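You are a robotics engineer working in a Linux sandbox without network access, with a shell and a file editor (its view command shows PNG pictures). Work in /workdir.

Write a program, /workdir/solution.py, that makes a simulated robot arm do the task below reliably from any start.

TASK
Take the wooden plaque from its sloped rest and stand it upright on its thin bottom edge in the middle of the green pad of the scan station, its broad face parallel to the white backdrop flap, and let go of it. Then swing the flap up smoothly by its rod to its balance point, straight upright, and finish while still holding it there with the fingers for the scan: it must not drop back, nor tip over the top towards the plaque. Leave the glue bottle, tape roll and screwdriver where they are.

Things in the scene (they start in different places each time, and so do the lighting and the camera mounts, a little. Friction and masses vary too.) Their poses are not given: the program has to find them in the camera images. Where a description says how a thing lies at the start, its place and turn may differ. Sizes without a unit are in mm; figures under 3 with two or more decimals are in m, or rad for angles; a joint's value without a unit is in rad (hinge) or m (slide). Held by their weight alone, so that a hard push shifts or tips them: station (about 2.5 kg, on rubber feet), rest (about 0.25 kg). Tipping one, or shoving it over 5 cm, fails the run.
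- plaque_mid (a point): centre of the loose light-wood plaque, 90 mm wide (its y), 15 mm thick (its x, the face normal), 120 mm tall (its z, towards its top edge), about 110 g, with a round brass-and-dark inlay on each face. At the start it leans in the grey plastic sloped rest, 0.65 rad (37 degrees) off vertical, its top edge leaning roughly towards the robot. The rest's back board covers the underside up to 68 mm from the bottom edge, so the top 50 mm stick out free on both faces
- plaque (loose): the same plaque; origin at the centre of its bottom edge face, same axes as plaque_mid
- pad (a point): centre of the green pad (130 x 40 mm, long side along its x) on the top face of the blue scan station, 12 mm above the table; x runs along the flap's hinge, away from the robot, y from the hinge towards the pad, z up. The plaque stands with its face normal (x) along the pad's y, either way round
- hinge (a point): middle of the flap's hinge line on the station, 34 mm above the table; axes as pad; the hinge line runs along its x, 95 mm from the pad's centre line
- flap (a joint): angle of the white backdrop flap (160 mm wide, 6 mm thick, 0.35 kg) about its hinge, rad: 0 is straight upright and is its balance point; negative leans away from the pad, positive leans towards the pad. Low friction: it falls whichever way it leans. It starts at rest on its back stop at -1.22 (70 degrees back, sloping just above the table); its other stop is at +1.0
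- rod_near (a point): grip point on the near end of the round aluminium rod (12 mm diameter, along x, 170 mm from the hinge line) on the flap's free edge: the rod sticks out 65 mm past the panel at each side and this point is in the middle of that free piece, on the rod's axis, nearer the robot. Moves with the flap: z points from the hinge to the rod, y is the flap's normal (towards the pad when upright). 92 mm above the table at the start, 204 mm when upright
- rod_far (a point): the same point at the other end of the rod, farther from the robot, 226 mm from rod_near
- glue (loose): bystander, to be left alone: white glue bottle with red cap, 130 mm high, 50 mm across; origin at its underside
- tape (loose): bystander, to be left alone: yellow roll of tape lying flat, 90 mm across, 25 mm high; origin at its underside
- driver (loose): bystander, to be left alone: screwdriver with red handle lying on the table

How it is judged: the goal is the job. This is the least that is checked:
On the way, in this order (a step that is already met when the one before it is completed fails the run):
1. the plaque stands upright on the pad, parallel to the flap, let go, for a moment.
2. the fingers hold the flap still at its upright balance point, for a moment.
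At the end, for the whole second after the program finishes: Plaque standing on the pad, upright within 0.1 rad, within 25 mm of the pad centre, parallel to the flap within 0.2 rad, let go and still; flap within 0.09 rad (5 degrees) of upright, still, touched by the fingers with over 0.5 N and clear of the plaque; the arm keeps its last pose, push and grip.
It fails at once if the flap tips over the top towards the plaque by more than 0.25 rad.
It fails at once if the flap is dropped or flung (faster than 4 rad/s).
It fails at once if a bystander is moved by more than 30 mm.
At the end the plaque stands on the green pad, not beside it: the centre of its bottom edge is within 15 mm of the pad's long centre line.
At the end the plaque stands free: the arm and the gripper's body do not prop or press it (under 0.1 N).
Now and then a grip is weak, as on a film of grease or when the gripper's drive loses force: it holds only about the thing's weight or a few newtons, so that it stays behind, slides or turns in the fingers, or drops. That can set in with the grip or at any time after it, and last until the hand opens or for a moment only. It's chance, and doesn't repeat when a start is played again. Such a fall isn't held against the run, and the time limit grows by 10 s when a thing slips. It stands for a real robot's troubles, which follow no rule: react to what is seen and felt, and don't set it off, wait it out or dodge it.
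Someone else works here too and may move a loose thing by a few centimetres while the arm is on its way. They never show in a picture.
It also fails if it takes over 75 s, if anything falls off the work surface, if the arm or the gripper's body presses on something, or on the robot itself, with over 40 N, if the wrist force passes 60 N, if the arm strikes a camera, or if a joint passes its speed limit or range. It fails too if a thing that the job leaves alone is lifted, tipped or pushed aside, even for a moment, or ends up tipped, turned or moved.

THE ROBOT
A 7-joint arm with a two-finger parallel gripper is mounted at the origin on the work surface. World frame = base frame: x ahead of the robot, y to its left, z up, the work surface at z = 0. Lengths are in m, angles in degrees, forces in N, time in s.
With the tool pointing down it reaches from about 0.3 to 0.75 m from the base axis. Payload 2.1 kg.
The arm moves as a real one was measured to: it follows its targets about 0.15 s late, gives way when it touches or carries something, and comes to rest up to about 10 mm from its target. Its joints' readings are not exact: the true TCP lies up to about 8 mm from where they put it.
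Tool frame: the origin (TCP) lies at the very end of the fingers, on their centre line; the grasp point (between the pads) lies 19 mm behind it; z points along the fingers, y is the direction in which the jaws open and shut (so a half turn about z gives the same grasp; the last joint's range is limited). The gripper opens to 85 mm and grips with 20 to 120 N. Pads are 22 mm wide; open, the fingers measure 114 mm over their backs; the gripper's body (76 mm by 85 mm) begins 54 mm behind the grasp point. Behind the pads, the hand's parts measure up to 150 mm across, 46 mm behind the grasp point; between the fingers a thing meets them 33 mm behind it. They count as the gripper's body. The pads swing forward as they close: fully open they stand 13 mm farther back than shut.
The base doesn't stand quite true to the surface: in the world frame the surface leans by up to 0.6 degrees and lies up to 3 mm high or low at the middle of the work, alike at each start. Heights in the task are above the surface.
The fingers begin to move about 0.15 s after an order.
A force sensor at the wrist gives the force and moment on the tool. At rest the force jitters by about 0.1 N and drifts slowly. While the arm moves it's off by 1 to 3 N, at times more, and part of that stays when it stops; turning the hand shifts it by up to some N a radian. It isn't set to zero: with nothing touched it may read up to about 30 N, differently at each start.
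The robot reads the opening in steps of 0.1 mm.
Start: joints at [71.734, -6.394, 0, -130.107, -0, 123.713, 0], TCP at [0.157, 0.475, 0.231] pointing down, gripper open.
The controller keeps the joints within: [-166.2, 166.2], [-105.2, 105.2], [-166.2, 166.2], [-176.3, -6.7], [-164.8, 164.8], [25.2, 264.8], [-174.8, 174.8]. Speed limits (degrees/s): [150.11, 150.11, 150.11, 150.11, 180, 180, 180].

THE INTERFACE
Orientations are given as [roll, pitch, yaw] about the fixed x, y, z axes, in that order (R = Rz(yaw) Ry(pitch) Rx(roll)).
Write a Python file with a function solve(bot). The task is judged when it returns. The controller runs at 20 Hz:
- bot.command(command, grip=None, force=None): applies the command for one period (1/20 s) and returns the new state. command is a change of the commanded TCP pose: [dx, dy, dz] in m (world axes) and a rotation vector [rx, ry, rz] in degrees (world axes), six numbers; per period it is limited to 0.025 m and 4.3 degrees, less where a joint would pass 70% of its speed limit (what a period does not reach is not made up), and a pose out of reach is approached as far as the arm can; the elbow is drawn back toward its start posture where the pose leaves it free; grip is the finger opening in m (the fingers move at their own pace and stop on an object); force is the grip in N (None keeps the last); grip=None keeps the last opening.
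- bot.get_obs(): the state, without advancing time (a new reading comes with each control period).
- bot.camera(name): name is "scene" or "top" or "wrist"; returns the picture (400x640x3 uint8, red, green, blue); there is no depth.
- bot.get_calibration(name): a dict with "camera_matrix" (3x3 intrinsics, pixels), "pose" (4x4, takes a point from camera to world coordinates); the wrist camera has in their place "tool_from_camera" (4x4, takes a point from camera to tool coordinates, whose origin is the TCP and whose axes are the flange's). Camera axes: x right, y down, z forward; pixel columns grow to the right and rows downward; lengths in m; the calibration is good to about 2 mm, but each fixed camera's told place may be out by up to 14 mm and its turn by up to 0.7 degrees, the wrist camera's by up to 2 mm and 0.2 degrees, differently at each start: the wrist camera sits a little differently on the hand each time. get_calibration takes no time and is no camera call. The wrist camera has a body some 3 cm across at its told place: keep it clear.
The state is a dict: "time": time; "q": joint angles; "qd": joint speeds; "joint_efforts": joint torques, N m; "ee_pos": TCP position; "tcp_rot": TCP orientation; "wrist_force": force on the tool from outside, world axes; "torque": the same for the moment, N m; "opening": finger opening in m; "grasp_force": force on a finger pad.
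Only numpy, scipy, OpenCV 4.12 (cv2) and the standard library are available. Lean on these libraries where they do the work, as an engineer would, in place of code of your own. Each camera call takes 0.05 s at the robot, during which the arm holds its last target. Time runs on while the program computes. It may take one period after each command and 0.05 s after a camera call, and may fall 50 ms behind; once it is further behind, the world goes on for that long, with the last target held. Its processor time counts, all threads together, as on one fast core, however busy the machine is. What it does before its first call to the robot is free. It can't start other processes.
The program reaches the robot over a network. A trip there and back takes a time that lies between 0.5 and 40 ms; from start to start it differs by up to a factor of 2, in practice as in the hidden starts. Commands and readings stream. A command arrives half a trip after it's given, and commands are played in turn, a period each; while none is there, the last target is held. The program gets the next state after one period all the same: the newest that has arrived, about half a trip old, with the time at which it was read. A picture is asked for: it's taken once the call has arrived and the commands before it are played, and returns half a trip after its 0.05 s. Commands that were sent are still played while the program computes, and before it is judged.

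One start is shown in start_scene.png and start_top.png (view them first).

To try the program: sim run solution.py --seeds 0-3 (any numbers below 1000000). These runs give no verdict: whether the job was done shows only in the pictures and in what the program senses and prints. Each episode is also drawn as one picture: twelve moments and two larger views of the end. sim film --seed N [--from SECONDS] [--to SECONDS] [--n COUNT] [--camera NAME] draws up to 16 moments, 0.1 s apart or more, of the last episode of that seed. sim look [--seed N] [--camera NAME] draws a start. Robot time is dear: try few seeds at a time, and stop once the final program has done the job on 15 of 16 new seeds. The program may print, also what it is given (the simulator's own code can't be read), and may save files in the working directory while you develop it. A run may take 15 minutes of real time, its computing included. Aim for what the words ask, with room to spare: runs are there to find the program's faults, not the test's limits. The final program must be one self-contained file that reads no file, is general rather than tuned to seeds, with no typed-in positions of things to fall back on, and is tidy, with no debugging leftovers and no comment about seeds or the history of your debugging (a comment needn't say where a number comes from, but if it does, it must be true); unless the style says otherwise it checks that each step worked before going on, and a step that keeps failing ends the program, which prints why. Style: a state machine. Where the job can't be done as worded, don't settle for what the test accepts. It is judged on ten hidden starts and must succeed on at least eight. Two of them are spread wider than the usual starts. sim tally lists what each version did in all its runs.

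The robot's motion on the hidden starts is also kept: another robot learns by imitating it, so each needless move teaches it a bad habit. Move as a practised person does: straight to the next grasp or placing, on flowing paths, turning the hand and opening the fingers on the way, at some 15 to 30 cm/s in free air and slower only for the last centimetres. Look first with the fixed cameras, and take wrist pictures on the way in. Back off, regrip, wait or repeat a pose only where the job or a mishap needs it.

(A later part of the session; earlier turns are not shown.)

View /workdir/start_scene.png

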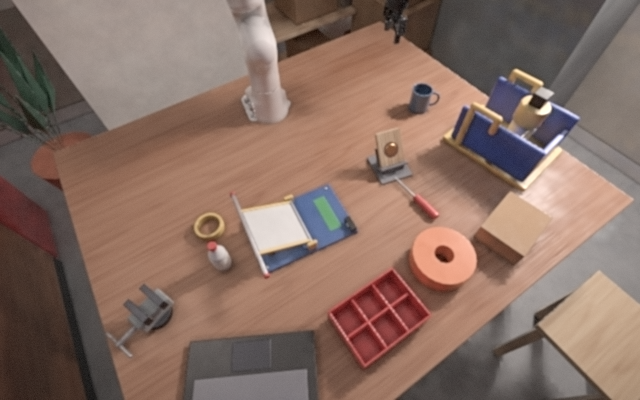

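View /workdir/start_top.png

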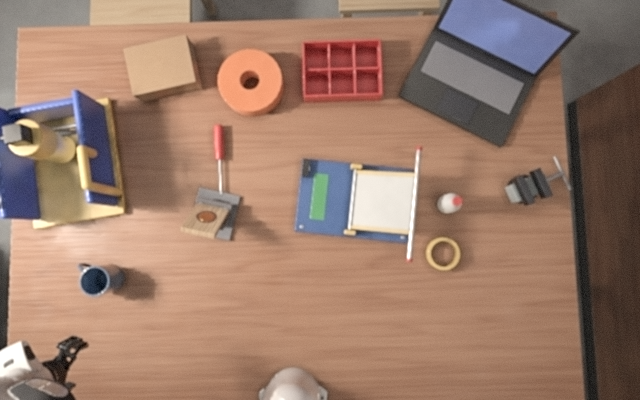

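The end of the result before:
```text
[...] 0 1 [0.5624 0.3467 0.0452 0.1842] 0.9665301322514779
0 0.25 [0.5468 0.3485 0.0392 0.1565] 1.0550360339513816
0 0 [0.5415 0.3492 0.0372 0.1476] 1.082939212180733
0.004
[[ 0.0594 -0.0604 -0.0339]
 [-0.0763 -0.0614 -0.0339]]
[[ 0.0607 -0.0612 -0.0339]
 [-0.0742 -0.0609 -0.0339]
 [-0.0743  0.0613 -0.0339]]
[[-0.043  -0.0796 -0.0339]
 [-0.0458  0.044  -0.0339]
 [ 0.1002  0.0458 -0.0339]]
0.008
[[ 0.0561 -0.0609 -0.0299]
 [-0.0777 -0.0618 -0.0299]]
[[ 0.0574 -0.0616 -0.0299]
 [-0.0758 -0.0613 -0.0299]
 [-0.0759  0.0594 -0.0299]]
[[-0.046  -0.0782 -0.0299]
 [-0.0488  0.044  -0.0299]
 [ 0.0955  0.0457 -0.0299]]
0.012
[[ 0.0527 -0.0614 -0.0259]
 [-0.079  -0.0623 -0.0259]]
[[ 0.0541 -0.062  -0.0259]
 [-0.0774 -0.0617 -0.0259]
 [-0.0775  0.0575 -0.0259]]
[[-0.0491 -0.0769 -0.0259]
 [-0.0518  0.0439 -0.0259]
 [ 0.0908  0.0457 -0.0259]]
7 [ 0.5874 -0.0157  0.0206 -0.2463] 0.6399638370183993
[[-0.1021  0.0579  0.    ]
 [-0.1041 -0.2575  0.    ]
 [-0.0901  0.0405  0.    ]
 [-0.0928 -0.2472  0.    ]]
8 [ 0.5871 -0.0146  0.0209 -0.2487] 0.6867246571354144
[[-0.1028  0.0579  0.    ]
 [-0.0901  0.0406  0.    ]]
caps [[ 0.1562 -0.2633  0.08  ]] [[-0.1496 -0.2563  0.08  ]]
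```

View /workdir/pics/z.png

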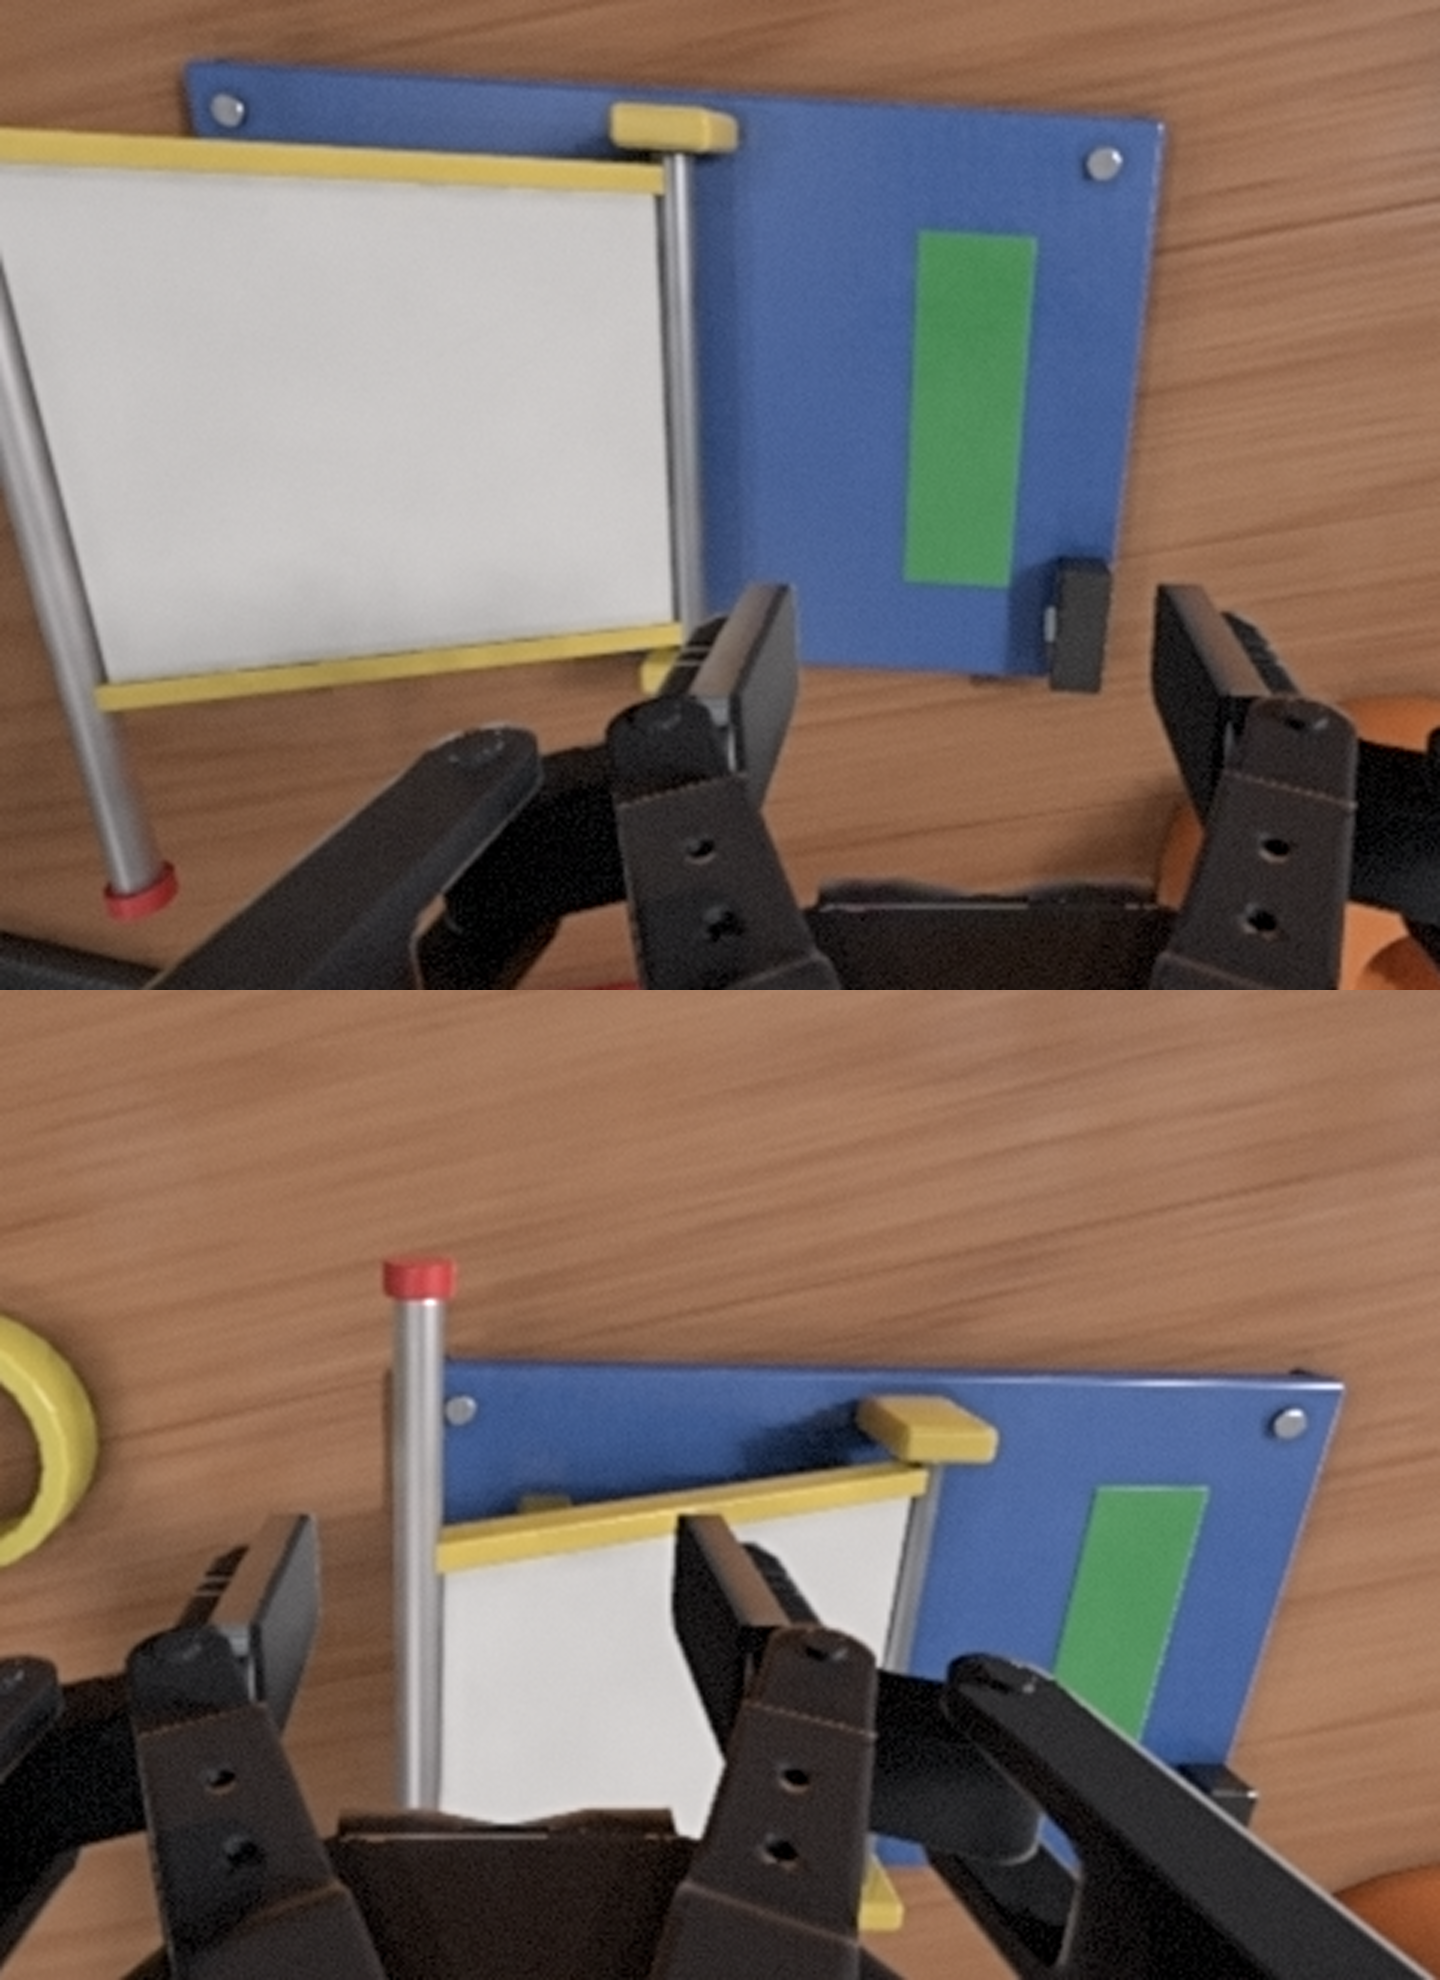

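```bash
cd /workdir; cat > t5.py <<'E'
import pickle,numpy as np,cv2
from scipy.optimize import least_squares
from scipy.spatial.transform import Rotation as Ro
np.set_printoptions(precision=2,suppress=True,linewidth=200)
log,pics,cal=pickle.load(open("data/ex1.pkl","rb"))
t=np.array([o["time"] for _,_,o in log]);P=np.array([p for p,_,_ in log]);M=np.array([o["ee_pos"] for _,_,o in log])
for d in (.05,.075,.1,.125,.15,.175,.2):
    C=np.c_[[np.interp(t-d,t,P[:,k]) for k in range(3)]].T
    print(d,np.sqrt(((C-M)**2).sum(1).mean())*1000)
def f(im):
    l=np.log(im.astype(np.float32)+16);return np.dstack([l.mean(2),l[...,0]-l[...,2],l[...,1]-(l[...,0]+l[...,2])/2])
F=f(cv2.blur(pics[4][0],(3,3)))
for n,(u,v) in dict(top=(333,240),side=(332,190),table=(500,150),base=(400,200),board=(346,190),strut=(365,180),fing=(220,330)).items(): print(n,F[v,u])
F=f(cv2.blur(pics[7][0],(3,3)))
for n,(u,v) in dict(pad=(322,190),deck=(270,190),flap=(120,190),yel=(120,101),cap=(45,352),table=(450,150)).items(): print(n,F[v,u])
d=pickle.load(open("data/cap0.pkl","rb"));F=f(cv2.blur(d["top"],(3,3)))
for n,(u,v) in dict(pad=(286,181),deck=(304,190),face=(158,212),inlay=(149,204),base=(165,181),base2=(178,215),table=(220,200)).items(): print(n,F[v,u])
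ims=[]
for i in range(20):
    d=pickle.load(open(f"data/cap{i}.pkl","rb"));F=f(cv2.blur(d["top"],(3,3)))
    ims.append(np.clip(F[60:340,100:540,1]*200+100,0,255).astype(np.uint8))
    print(i,np.median(F[100:300,100:500].reshape(-1,3),0),end=" ")
cv2.imwrite("pics/m.png",np.vstack([np.hstack(ims[i*4:i*4+4]) for i in range(5)]))
E
python3 t5.py
```

View /workdir/pics/m.png

```text
0.05 17.574632176909706
0.075 14.432552428906982
0.1 11.500898938882923
0.125 8.975534240619188
0.15 7.219939061441811
0.175 6.915648934747716
0.2 8.23509231944257
top [5.28 0.35 0.  ]
side [ 4.81  0.47 -0.02]
table [ 5.06  0.48 -0.03]
base [ 5.12 -0.03 -0.01]
board [ 4.45  0.04 -0.01]
strut [ 4.59  0.06 -0.03]
fing [ 3.93  0.21 -0.06]
pad [ 4.76 -0.11  0.43]
deck [ 4.79 -0.61 -0.07]
flap [ 5.38  0.02 -0.  ]
yel [5.18 0.46 0.13]
cap [ 4.63  0.8  -0.39]
table [ 4.93  0.47 -0.03]
pad [ 5.09 -0.02  0.31]
deck [ 5.07 -0.42 -0.05]
face [ 5.28  0.34 -0.  ]
inlay [4.79 0.51 0.04]
base [5.18 0.04 0.  ]
base2 [5.04 0.04 0.01]
table [ 5.14  0.42 -0.03]
0 [ 5.08  0.45 -0.03] 1 [ 5.06  0.44 -0.03] 2 [ 4.94  0.45 -0.02] 3 [ 5.06  0.38 -0.02] 4 [ 5.05  0.41 -0.03] 5 [ 4.96  0.39 -0.02] 6 [ 4.93  0.45 -0.01] 7 [ 5.07  0.38 -0.03] 8 [ 4.96  0.41 -0.02] 9 [ 5.06  0.43 -0.02] 10 [ 4.96  0.43 -0.03] 11 [ 5.1   0.45 -0.02] 12 [ 5.05  0.43 -0.03] 13 [ 5.01  0.38 -0.02] 14 [ 4.95  0.39 -0.02] 15 [ 5.1   0.4  -0.03] 16 [ 5.07  0.45 -0.03] 17 [ 5.03  0.37 -0.02] 18 [ 5.    0.41 -0.02] 19 [ 4.98  0.42 -0.03]
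```

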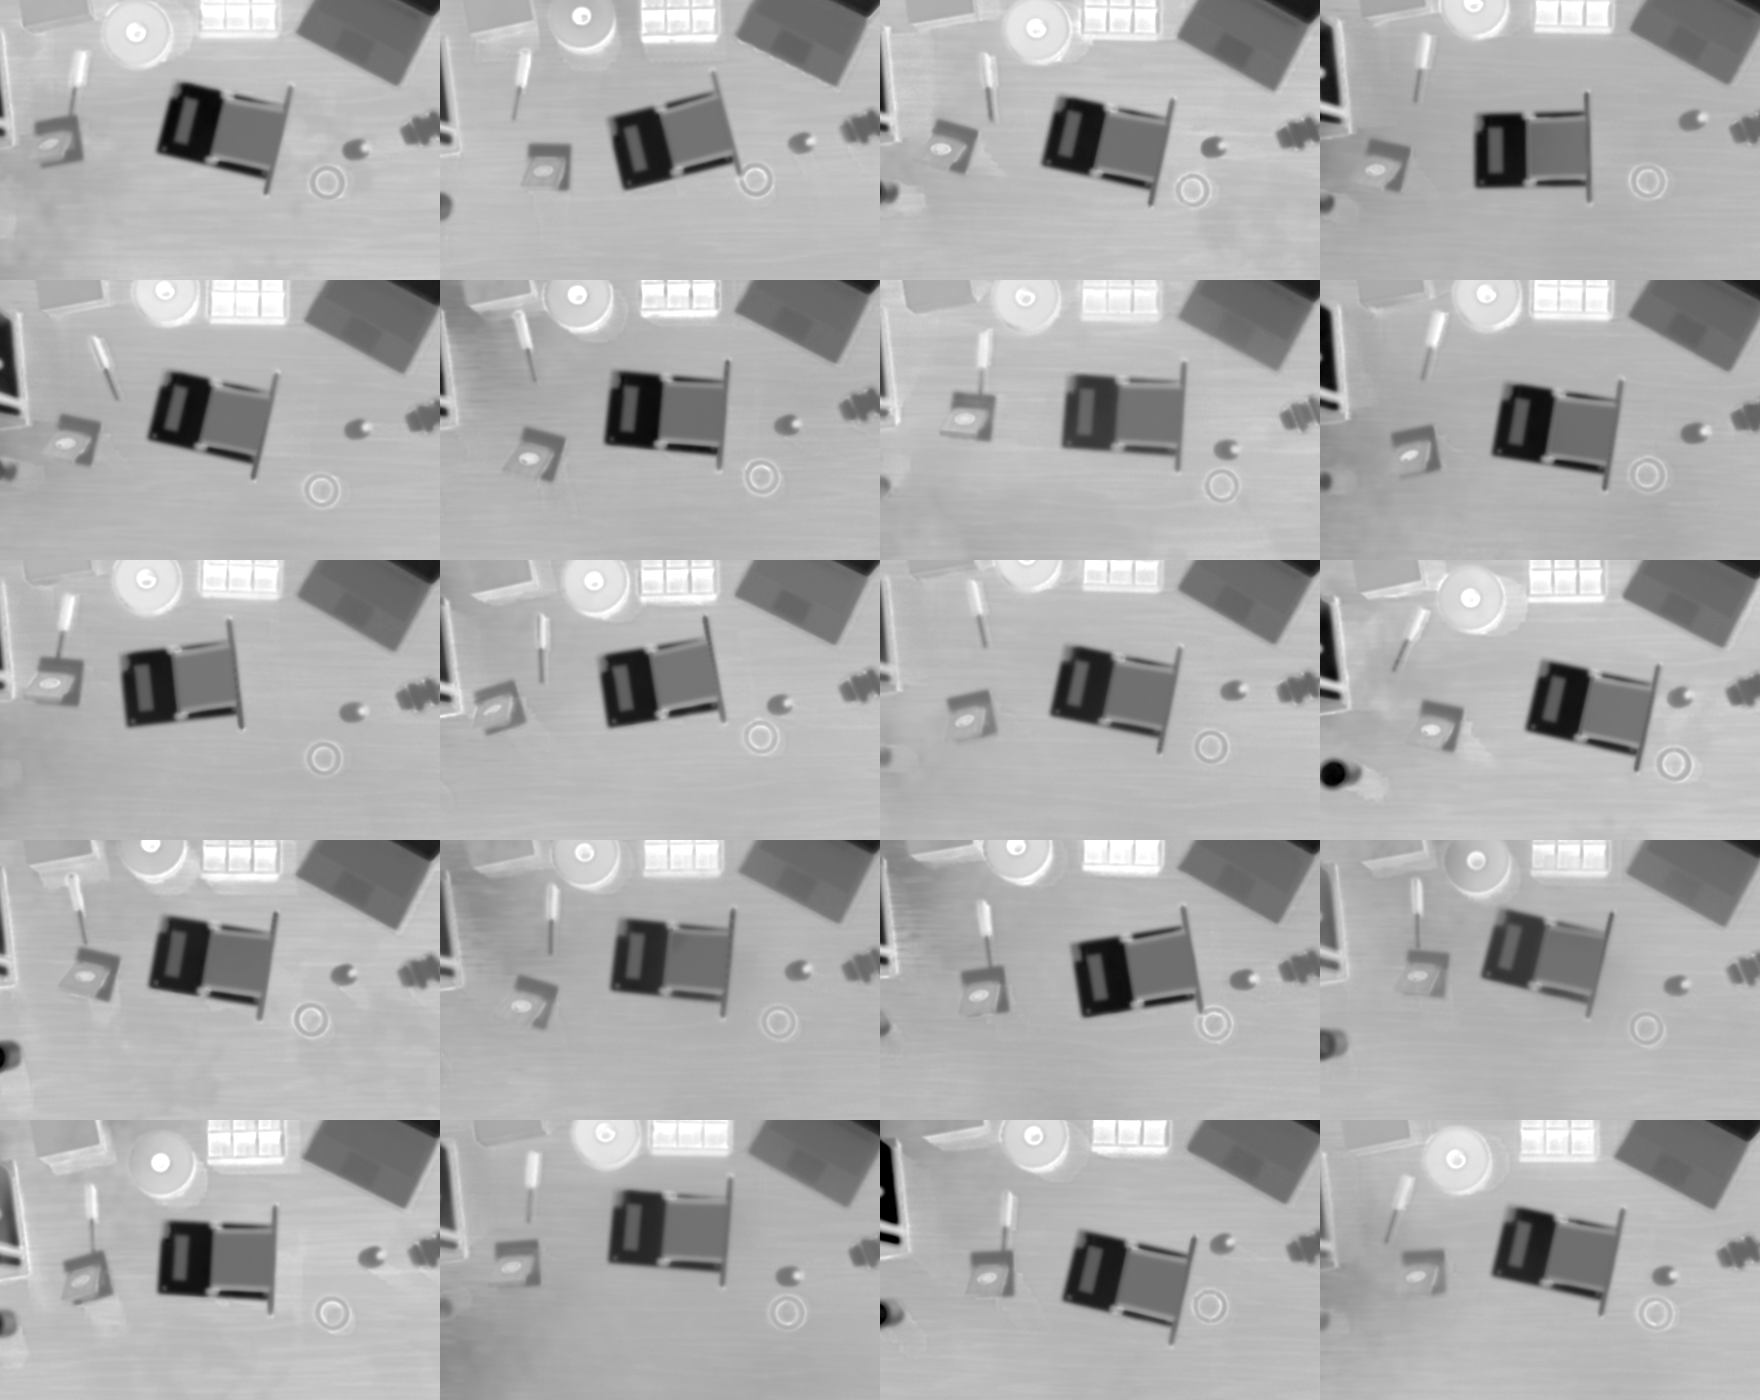

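```bash
cd /workdir; cat > p1_vision.py <<'E'
"""Stand the plaque on the scan station's pad, then raise the backdrop flap and hold it upright.

The job is a state machine (class Job).  Things are found by fitting their known edges to
the pictures: first in the fixed cameras, then in the wrist camera on the way in.  The hand
follows a sum of overlapping minimum-jerk strokes, so that corrections blend into the motion.
Poses are 4x4 matrices; lengths are in metres and angles in radians.
"""
import itertools
from collections import namedtuple

import cv2
import numpy as np
from scipy.spatial.transform import Rotation

cv2.setNumThreads(1)

# Plaque frame: origin in the middle of the bottom edge, x the face normal, z towards the top.
THICK, WIDE, TALL = 0.015, 0.090, 0.120
INLAY_RADIUS = 0.024
LEAN = 0.65                     # of the plaque in its rest
LEDGE_HEIGHT = 0.035            # of the plaque's origin in its rest
# Station frame: origin in the middle of the pad, x along the hinge, y from hinge to pad.
PAD_HEIGHT = 0.012
HINGE = np.array([0.0, -0.095, 0.022])
FLAP_RADIUS, FLAP_STOP = 0.170, -1.22
ROD_GRIP_X, ROD_CAP_X = -0.113, 0.149
UP = np.array([0.0, 0.0, 1.0])


# ---------------------------------------------------------------- geometry

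def pose(xyz=(0, 0, 0), rpy=(0, 0, 0)):
    T = np.eye(4)
    T[:3, :3] = Rotation.from_euler("xyz", rpy).as_matrix()
    T[:3, 3] = xyz
    return T


def moved(T, delta):
    """T shifted by delta[:3] and turned about its own origin by delta[3:], in outer axes."""
    out = T.copy()
    out[:3, 3] += delta[:3]
    out[:3, :3] = cv2.Rodrigues(np.array(delta[3:], float))[0] @ T[:3, :3]
    return out


def shifted(T, offset):
    return moved(T, np.r_[offset, 0, 0, 0])


def difference(to, origin):
    """The delta for which moved(origin, delta) is `to`."""
    turn = Rotation.from_matrix(to[:3, :3] @ origin[:3, :3].T)
    return np.r_[to[:3, 3] - origin[:3, 3], turn.as_rotvec()]


def transform(T, points):
    return np.asarray(points) @ T[:3, :3].T + T[:3, 3]


def heading(T):
    """Turn of a frame about the vertical, taken from its (roughly level) y axis."""
    return np.arctan2(-T[0, 1], T[1, 1])


def rod_point(angle, x=ROD_GRIP_X):
    """A point of the rod's axis, in the station frame, at a flap angle."""
    return HINGE + [x, FLAP_RADIUS * np.sin(angle), FLAP_RADIUS * np.cos(angle)]


# ---------------------------------------------------------------- edge models
# A colour is (log brightness, log red/blue, log green/magenta).  An edge's kind says
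# how well the colours on its inner and outer side suit it.

def ramp(x, low, high):
    return np.clip((x - low) / (high - low), 0, 1)


def is_wood(c):
    return ramp(c[..., 1], 0.10, 0.22) * ramp(c[..., 0], 3.9, 4.2)


def plaque_edge(inner, outer):
    d = inner - outer
    step = np.sqrt(d[..., 0] ** 2 + 2 * d[..., 1] ** 2 + 2 * d[..., 2] ** 2)
    return is_wood(inner) * step / (step + 0.15)


def inlay_edge(inner, outer):
    return is_wood(outer) * ramp(outer[..., 0] - inner[..., 0], 0, 0.5)


def rest_edge(inner, outer):
    return ramp(outer[..., 1] - inner[..., 1], 0, 0.5) * ramp(np.abs(inner[..., 1]), 0.3, 0.15)


def pad_edge(inner, outer):
    return ramp(inner[..., 2] - outer[..., 2], 0, 0.6) * ramp(outer[..., 1], 0.0, -0.12)


def deck_edge(inner, outer):
    return ramp(outer[..., 1] - inner[..., 1], 0, 1.3) * ramp(inner[..., 1], 0.0, -0.12) * is_wood(outer)


# Short pieces of the outlines of flat faces: ends, a point of the face, its normal, kind.
Edges = namedtuple("Edges", "a b inside normal kind")
KINDS = (plaque_edge, inlay_edge, rest_edge, pad_edge, deck_edge)


def outline(corners, normal, kind, piece):
    corners = np.array(corners, float)
    rows = []
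    for a, b in zip(corners, np.roll(corners, -1, axis=0)):
        cuts = np.linspace(a, b, int(np.ceil(np.linalg.norm(b - a) / piece)) + 1)
        rows += [(p, q, corners.mean(0), normal, KINDS.index(kind)) for p, q in zip(cuts, cuts[1:])]
    return rows


def level_rectangle(x0, x1, y0, y1, z=0.0):
    return [(x0, y0, z), (x1, y0, z), (x1, y1, z), (x0, y1, z)]


def plaque_outlines():
    half, middle = np.array([THICK, WIDE, TALL]) / 2, UP * TALL / 2
    rows = []
    for axis, side in itertools.product(range(3), (-1, 1)):
        normal, u, v = np.roll(np.eye(3), -axis, axis=0)
        corners = [middle + half * (side * normal + i * u + j * v)
                   for i, j in ((-1, -1), (1, -1), (1, 1), (-1, 1))]
        rows += outline(corners, side * normal, plaque_edge, 0.0125 if axis else 0.025)
    return rows


def inlay_outlines():
    rows = []
    for side in (-1, 1):
        ring = [(side * THICK / 2, INLAY_RADIUS * np.cos(a), TALL / 2 + INLAY_RADIUS * np.sin(a))
                for a in np.linspace(0, 2 * np.pi, 16, endpoint=False)]
        rows += outline(ring, (side, 0, 0), inlay_edge, 0.02)
    return rows


def rest_outline():
    """The rest's base plate, in the frame of the plaque that leans in it."""
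    upright = pose(rpy=(0, LEAN, 0))
    plate = transform(upright, level_rectangle(-0.075, 0.065, -0.061, 0.061, -0.030))
    return outline(plate, upright[:3, 2], rest_edge, 0.016)


def model(rows):
    return Edges(*map(np.array, zip(*rows)))


PLAQUE = model(plaque_outlines() + inlay_outlines())
PLAQUE_IN_REST = model(plaque_outlines() + inlay_outlines() + rest_outline())
STATION = model(outline(level_rectangle(-0.065, 0.065, -0.02, 0.02), UP, pad_edge, 0.014)
                + outline(level_rectangle(-0.103, 0.103, -0.258, 0.058), UP, deck_edge, 0.025))


# ---------------------------------------------------------------- pictures

LOG_LEVEL = np.log(np.arange(256, dtype=np.float32) + 16)
COLOUR_MIX = np.array([[1 / 3, 1 / 3, 1 / 3], [1, 0, -1], [-0.5, 1, -0.5]], np.float32)


class View:
    """A picture with its camera's pose; `tool` and `opening` are given for the wrist camera."""

    def __init__(self, image, matrix, camera, tool=None, opening=None):
        self.colour = cv2.transform(cv2.LUT(image, LOG_LEVEL), COLOUR_MIX)
        self.matrix, self.camera, self.tool, self.opening = matrix, camera, tool, opening
        self.projection = matrix @ np.linalg.inv(camera)[:3]

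    def project(self, points):
        h = points @ self.projection[:, :3].T + self.projection[:, 3]
        return h[..., :2] / np.maximum(h[..., 2:], 1e-3)

    def on_level(self, pixels, height):
        """Where the rays through pixels meet a level plane."""
        rays = np.insert(pixels, 2, 1, axis=-1) @ (self.camera[:3, :3] @ np.linalg.inv(self.matrix)).T
        return self.camera[:3, 3] + rays * (height - self.camera[2, 3]) / rays[..., 2:]

    def sample(self, pixels):
        grid = pixels.reshape(len(pixels), -1, 2).astype(np.float32)
        colours = cv2.remap(self.colour, grid, None, cv2.INTER_LINEAR, borderMode=cv2.BORDER_REPLICATE)
        return colours.reshape(*pixels.shape[:-1], 3)

    def shows(self, points):
        """Which points are inside the picture and not behind the hand."""
        pixels = self.project(points)
        shown = ((pixels > 4) & (pixels < np.array(self.colour.shape[1::-1]) - 4)).all(-1)
        if self.tool is not None:
            to_tool = np.linalg.inv(self.tool)
            eye, ends = transform(to_tool, self.camera[:3, 3]), transform(to_tool, points)
            for x in (-0.012, 0.012):
                along = (x - eye[0]) / np.maximum(ends[:, 0] - eye[0], 1e-6)
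                _, y, z = (eye + along[:, None] * (ends - eye)).T
                on_hand = ((z < 0.002) & (np.abs(y) > self.opening / 2 - 0.002)) | (z < -0.05)
                shown &= ~((along < 1) & on_hand)
        return shown

    def blobs(self, mask, min_area):
        count, labels, stats, _ = cv2.connectedComponentsWithStats(mask.astype(np.uint8))
        for i in np.flatnonzero(stats[1:count, 4] >= min_area) + 1:
            x, y, w, h = stats[i, :4]
            yield np.argwhere(labels[y:y + h, x:x + w] == i)[:, ::-1] + np.array([x, y], float)

    def visible_edges(self, edges, T):
        """Ends (world), outward picture normals and kinds of the edge pieces that can be seen."""
        a, b, inside = (transform(T, p) for p in edges[:3])
        middle = (a + b) / 2
        sight = self.camera[:3, 3] - middle
        facing = np.einsum("ij,ij->i", edges.normal @ T[:3, :3].T, sight) / np.linalg.norm(sight, axis=1)
        along = self.project(b) - self.project(a)
        length = np.linalg.norm(along, axis=1)
        normal = along[:, ::-1] * [1, -1] / np.maximum(length, 1e-6)[:, None]
        depth = np.einsum("ij,ij->i", normal, self.project(middle) - self.project(inside))
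        keep = (facing > 0.1) & (length > 1) & (np.abs(depth) > 1.2) & self.shows(middle)
        return a[keep], b[keep], (normal * np.sign(depth)[:, None])[keep], edges.kind[keep]


def suitability(kinds, inner, outer):
    out = np.zeros(inner.shape[:-1], np.float32)
    for kind in np.unique(kinds):
        out[kinds == kind] = KINDS[kind](inner[kinds == kind], outer[kinds == kind])
    return out


def grid(*axes):
    return np.array(list(itertools.product(*axes)), float)


def span(half, step):
    count = round(half / step)
    return np.arange(-count, count + 1) * step


def search(view, edges, guesses, shifts, step):
    """The best (score, pose) among the guessed poses, each tried at shifts `step` apart."""
    best = (0.0, guesses[0])
    for T in guesses:
        a, b, normal, kinds = view.visible_edges(edges, T)
        if len(a) < 8:
            continue
        gap = max(1.5, 0.6 * step * view.matrix[0, 0] / np.linalg.norm(a.mean(0) - view.camera[:3, 3]))
        pixels = view.project((a + b)[:, None] / 2 + shifts)
        inner, outer = (view.sample(pixels + side * gap * normal[:, None]) for side in (-1, 1))
        scores = suitability(kinds, inner, outer).mean(0)
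        if scores.max() > best[0]:
            best = (scores.max(), shifted(T, shifts[scores.argmax()]))
    return best


def search_level(view, edges, guess, reach, turn, step):
    """Coarse-to-fine search over level shifts and turns about the vertical."""
    for turn_step in (0.13, 0.065):
        guesses = [moved(guess, [0, 0, 0, 0, 0, a]) for a in span(turn, turn_step)]
        score, guess = search(view, edges, guesses, grid(span(reach, step), span(reach, step), [0]), step)
        reach, turn, step = 1.5 * step, min(turn, turn_step), step / 2
    return score, guess


def fit(view, edges, guess, spread, reaches=(6, 4, 3), axes=np.eye(3)):
    """Pull a pose onto the picture's edges; returns it and the share of edge pieces that agree.

    `spread` is how far the guess may be out in each of the six freedoms, along and about
    `axes`; `reaches` is how many pixels to each side an edge is looked for, pass by pass.
    """
    basis = np.kron(np.eye(2), axes) * spread
    x, agreeing = np.zeros(6), 0.0
    for reach in reaches:
        T = moved(guess, basis @ x)
        a, b, normal, kinds = view.visible_edges(edges, T)
        if len(a) < 8:
            return guess, 0.0
        middle = (a + b) / 2
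        centre, along = view.project(middle), view.project(b) - view.project(a)
        across = np.arange(-reach - 2, reach + 2.1, 0.5)
        pixels = (centre[:, None, None] + across[:, None, None] * normal[:, None, None]
                  + np.linspace(-0.35, 0.35, 5)[:, None] * along[:, None, None])
        profile = view.sample(pixels).mean(2)
        side = (profile[:, :-2] + profile[:, 1:-1] + profile[:, 2:]) / 3
        response, offsets = suitability(kinds, side[:, :-6], side[:, 6:]), across[4:-4]
        peak = offsets[(response * np.exp(-0.5 * (offsets / reach) ** 2)).argmax(1)]
        near = np.abs(offsets - peak[:, None]) <= 1.5
        strength = (response * near).max(1)
        mass = near * np.maximum(response - 0.7 * strength[:, None], 0) + 1e-9
        found = (mass * offsets).sum(1) / mass.sum(1)
        slope = np.column_stack([
            np.einsum("ij,ij->i", normal, view.project(
                middle + 1e-3 * (d[:3] + np.cross(d[3:], middle - T[:3, 3]))) - centre) / 1e-3
            for d in basis.T])
        step = np.zeros(6)
        for scale in (reach, reach / 2, 1.0, 0.7):
            weight = 4 * ramp(strength, 0.15, 0.5) / (1 + ((found - slope @ step) / scale) ** 2) ** 2
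            step = np.linalg.solve(slope.T @ (weight[:, None] * slope) + np.eye(6),
                                   slope.T @ (weight * found) - x)
        x += step
        agreeing = np.mean((strength > 0.25) & (np.abs(found - slope @ step) < 1.2))
    return moved(guess, basis @ x), agreeing


def find_station(view):
    """The station's pose from a fixed camera, starting from green patches; None if not seen."""
    best, best_share = None, 0.3
    for pixels in view.blobs(view.colour[..., 2] > 0.14, 80):
        centre, size, angle = cv2.minAreaRect(view.on_level(pixels, PAD_HEIGHT)[:, :2].astype(np.float32))
        if not (0.10 < max(size) < 0.16 and 0.025 < min(size) < 0.06):
            continue
        yaw = (np.radians(angle + 90 * (size[0] < size[1])) + np.pi / 2) % np.pi - np.pi / 2
        T, share = fit(view, STATION, pose((*centre, PAD_HEIGHT), (0, 0, yaw)),
                       [0.01, 0.01, 0.001, 0, 0, 0.1])
        if share > best_share:
            best, best_share = T, share
    return best


def find_plaque_in_rest(view):
    """The leaning plaque's pose from a fixed camera, starting from grey patches; None if not seen."""
    smooth = cv2.blur(view.colour, (3, 3))
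    best = (0.3, None)
    for pixels in view.blobs((np.abs(smooth[..., 1]) < 0.17) & (np.abs(smooth[..., 2]) < 0.08), 100):
        centre, size, _ = cv2.minAreaRect(view.on_level(pixels, 0.01)[:, :2].astype(np.float32))
        if 0.09 < max(size) < 0.3 and min(size) < 0.2 and centre[0] > 0.2 and np.hypot(*centre) < 0.85:
            guess = pose((*centre, LEDGE_HEIGHT), (0, -LEAN, 0))
            found = search_level(view, PLAQUE_IN_REST, guess, max(size) / 2 - 0.02, 0.9, 0.008)
            best = max(best, found, key=lambda item: item[0])
    if best[1] is None:
        return None
    return fit(view, PLAQUE_IN_REST, best[1], [0.005, 0.005, 0.001, 0, 0, 0.05], (3, 2))[0]
E
cat > dev.py <<'E'
import pickle,time,sys,os
import numpy as np,cv2
exec(open("p1_vision.py").read())
np.set_printoptions(precision=4,suppress=True,linewidth=200)
def draw(im,v,items,f=3,box=None):
    im=cv2.resize(im,None,fx=f,fy=f,interpolation=cv2.INTER_CUBIC)
    for e,T,c in items:
        if T is None: continue
        a,b,_,_=v.visible_edges(e,T)
        for p,q in zip(v.project(a*.8+b*.2),v.project(b*.8+a*.2)): cv2.line(im,tuple(((p+.5)*f-.5).round().astype(int)),tuple(((q+.5)*f-.5).round().astype(int)),c,1)
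    if box is not None:
        c,w,h=box;x=int(np.clip(c[0]*f-w/2,0,im.shape[1]-w));y=int(np.clip(c[1]*f-h/2,0,im.shape[0]-h));im=im[y:y+h,x:x+w]
    return im
def mont(ims,n,name="pics/m.png"):
    ims=ims+[ims[0]*0]*(-len(ims)%n)
    cv2.imwrite(name,np.vstack([np.hstack(ims[i:i+n]) for i in range(0,len(ims),n)])[...,::-1])
E
cat > t6.py <<'E'
exec(open("dev.py").read())
ims=[]
for i in range(20):
    d=pickle.load(open(f"data/cap{i}.pkl","rb"))
    for n in ("top","scene"):
        t=time.process_time();v=View(d[n],d[n+"_cal"]["camera_matrix"],d[n+"_cal"]["pose"]);S=find_station(v);t1=time.process_time();P=find_plaque_in_rest(v);t2=time.process_time()
        print(i,n,None if S is None else np.r_[S[:2,3],heading(S)],None if P is None else (np.r_[P[:2,3],heading(P)],round(search_level(v,PLAQUE_IN_REST,P,0,0,.004)[0],2)),"%.0f %.0f ms"%((t1-t)*1e3,(t2-t1)*1e3))
        if P is not None: ims.append(draw(d[n],v,[(PLAQUE_IN_REST,P,(0,255,0))],3,(v.project(transform(P,[0,0,.03])),220,220)))
mont(ims,8)
E
python3 t6.py
```

View /workdir/pics/m.png

```text
0 top [ 0.5882 -0.0107 -0.2625] (array([0.5522, 0.3496, 0.1539]), np.float32(0.48)) 14 240 ms
0 scene None (array([0.5258, 0.3613, 0.1394]), np.float32(0.41)) 11 157 ms
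1 top [ 0.4957 -0.0107  0.2211] (array([ 0.4656,  0.2309, -0.0053]), np.float32(0.42)) 11 114 ms
1 scene [ 0.5146 -0.0313  0.2493] (array([0.4803, 0.2135, 0.0131]), np.float32(0.36)) 12 242 ms
2 top [ 0.5544 -0.0174 -0.2117] (array([ 0.5292,  0.3157, -0.2715]), np.float32(0.45)) 15 180 ms
2 scene [ 0.5398 -0.0094 -0.1942] (array([ 0.5093,  0.3206, -0.0605]), np.float32(0.32)) 11 218 ms
3 top [0.4749 0.037  0.0355] (array([ 0.4416,  0.348 , -0.2096]), np.float32(0.4)) 11 94 ms
3 scene [0.4804 0.0446 0.0602] (array([ 0.4443,  0.3548, -0.1021]), np.float32(0.34)) 12 113 ms
4 top [ 0.5585  0.0419 -0.2268] (array([ 0.4837,  0.3229, -0.1967]), np.float32(0.47)) 12 134 ms
4 scene None (array([ 0.4728,  0.3273, -0.0065]), np.float32(0.27)) 10 175 ms
5 top [ 0.5494 -0.0176 -0.1258] (array([ 0.4432,  0.2343, -0.293 ]), np.float32(0.45)) 10 106 ms
5 scene [ 0.549  -0.022  -0.0691] (array([ 0.4355,  0.2293, -0.3083]), np.float32(0.35)) 16 145 ms
6 top None (array([ 0.5496,  0.2454, -0.0833]), np.float32(0.39)) 11 107 ms
6 scene None (array([ 0.555 ,  0.2507, -0.0937]), np.float32(0.31)) 12 118 ms
7 top [ 0.519  -0.0242 -0.1429] (array([0.4414, 0.265 , 0.2391]), np.float32(0.5)) 10 197 ms
7 scene None (array([0.4423, 0.276 , 0.1739]), np.float32(0.37)) 10 158 ms
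8 top [0.5548 0.0966 0.1309] (array([ 0.5836,  0.3338, -0.0738]), np.float32(0.51)) 13 131 ms
8 scene None (array([ 0.6049,  0.318 , -0.1189]), np.float32(0.38)) 12 165 ms
9 top [0.5804 0.0088 0.1304] (array([0.55  , 0.3653, 0.3146]), np.float32(0.52)) 11 116 ms
9 scene [0.5593 0.0118 0.1645] (array([0.5218, 0.3694, 0.2622]), np.float32(0.45)) 12 204 ms
10 top [ 0.5477 -0.0424 -0.1885] (array([0.4622, 0.2613, 0.2263]), np.float32(0.4)) 11 173 ms
10 scene None (array([0.4664, 0.2732, 0.2237]), np.float32(0.38)) 11 154 ms
11 top [ 0.5178 -0.1244 -0.238 ] (array([ 0.4596,  0.2044, -0.208 ]), np.float32(0.43)) 10 193 ms
11 scene [ 0.5264 -0.1334 -0.2206] (array([ 0.4626,  0.1947, -0.2377]), np.float32(0.38)) 12 121 ms
12 top [ 0.6     0.0295 -0.1707] (array([ 0.5588,  0.2557, -0.2265]), np.float32(0.44)) 12 113 ms
12 scene [ 0.6126  0.0129 -0.1618] (array([ 0.5661,  0.2381, -0.2486]), np.float32(0.34)) 12 130 ms
13 top [ 0.6028 -0.0157 -0.1405] (array([ 0.4903,  0.2776, -0.3218]), np.float32(0.34)) 12 86 ms
13 scene [ 0.5908 -0.0232 -0.1104] (array([0.4733, 0.276 , 0.9821]), np.float32(0.34)) 9 110 ms
14 top [ 0.5094 -0.0879  0.1792] (array([0.4755, 0.2305, 0.1802]), np.float32(0.43)) 10 93 ms
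14 scene None (array([0.4687, 0.2321, 0.1655]), np.float32(0.37)) 11 111 ms
15 top None (array([ 0.5429,  0.251 , -0.0656]), np.float32(0.38)) 9 76 ms
15 scene [ 0.6116  0.0068 -0.2167] (array([ 0.5436,  0.2468, -0.0734]), np.float32(0.35)) 12 143 ms
16 top [ 0.5406  0.0181 -0.0865] (array([0.5031, 0.2885, 0.239 ]), np.float32(0.49)) 12 393 ms
16 scene [ 0.5605  0.0376 -0.0654] (array([0.5206, 0.3061, 0.2388]), np.float32(0.43)) 13 267 ms
17 top [ 0.5937  0.0107 -0.079 ] (array([0.5014, 0.3262, 0.0689]), np.float32(0.41)) 13 81 ms
17 scene None (array([0.5221, 0.3136, 0.0476]), np.float32(0.42)) 7 241 ms
18 top [ 0.4804 -0.0514 -0.209 ] (array([0.4759, 0.2257, 0.0916]), np.float32(0.4)) 9 115 ms
18 scene [ 0.4907 -0.0541 -0.213 ] (array([0.4848, 0.2255, 0.0976]), np.float32(0.38)) 10 151 ms
19 top [ 0.5882 -0.0392 -0.2189] (array([0.5206, 0.2344, 0.0553]), np.float32(0.34)) 12 153 ms
19 scene [ 0.5669 -0.0473 -0.2048] (array([0.4926, 0.2312, 0.0709]), np.float32(0.42)) 11 127 ms
```

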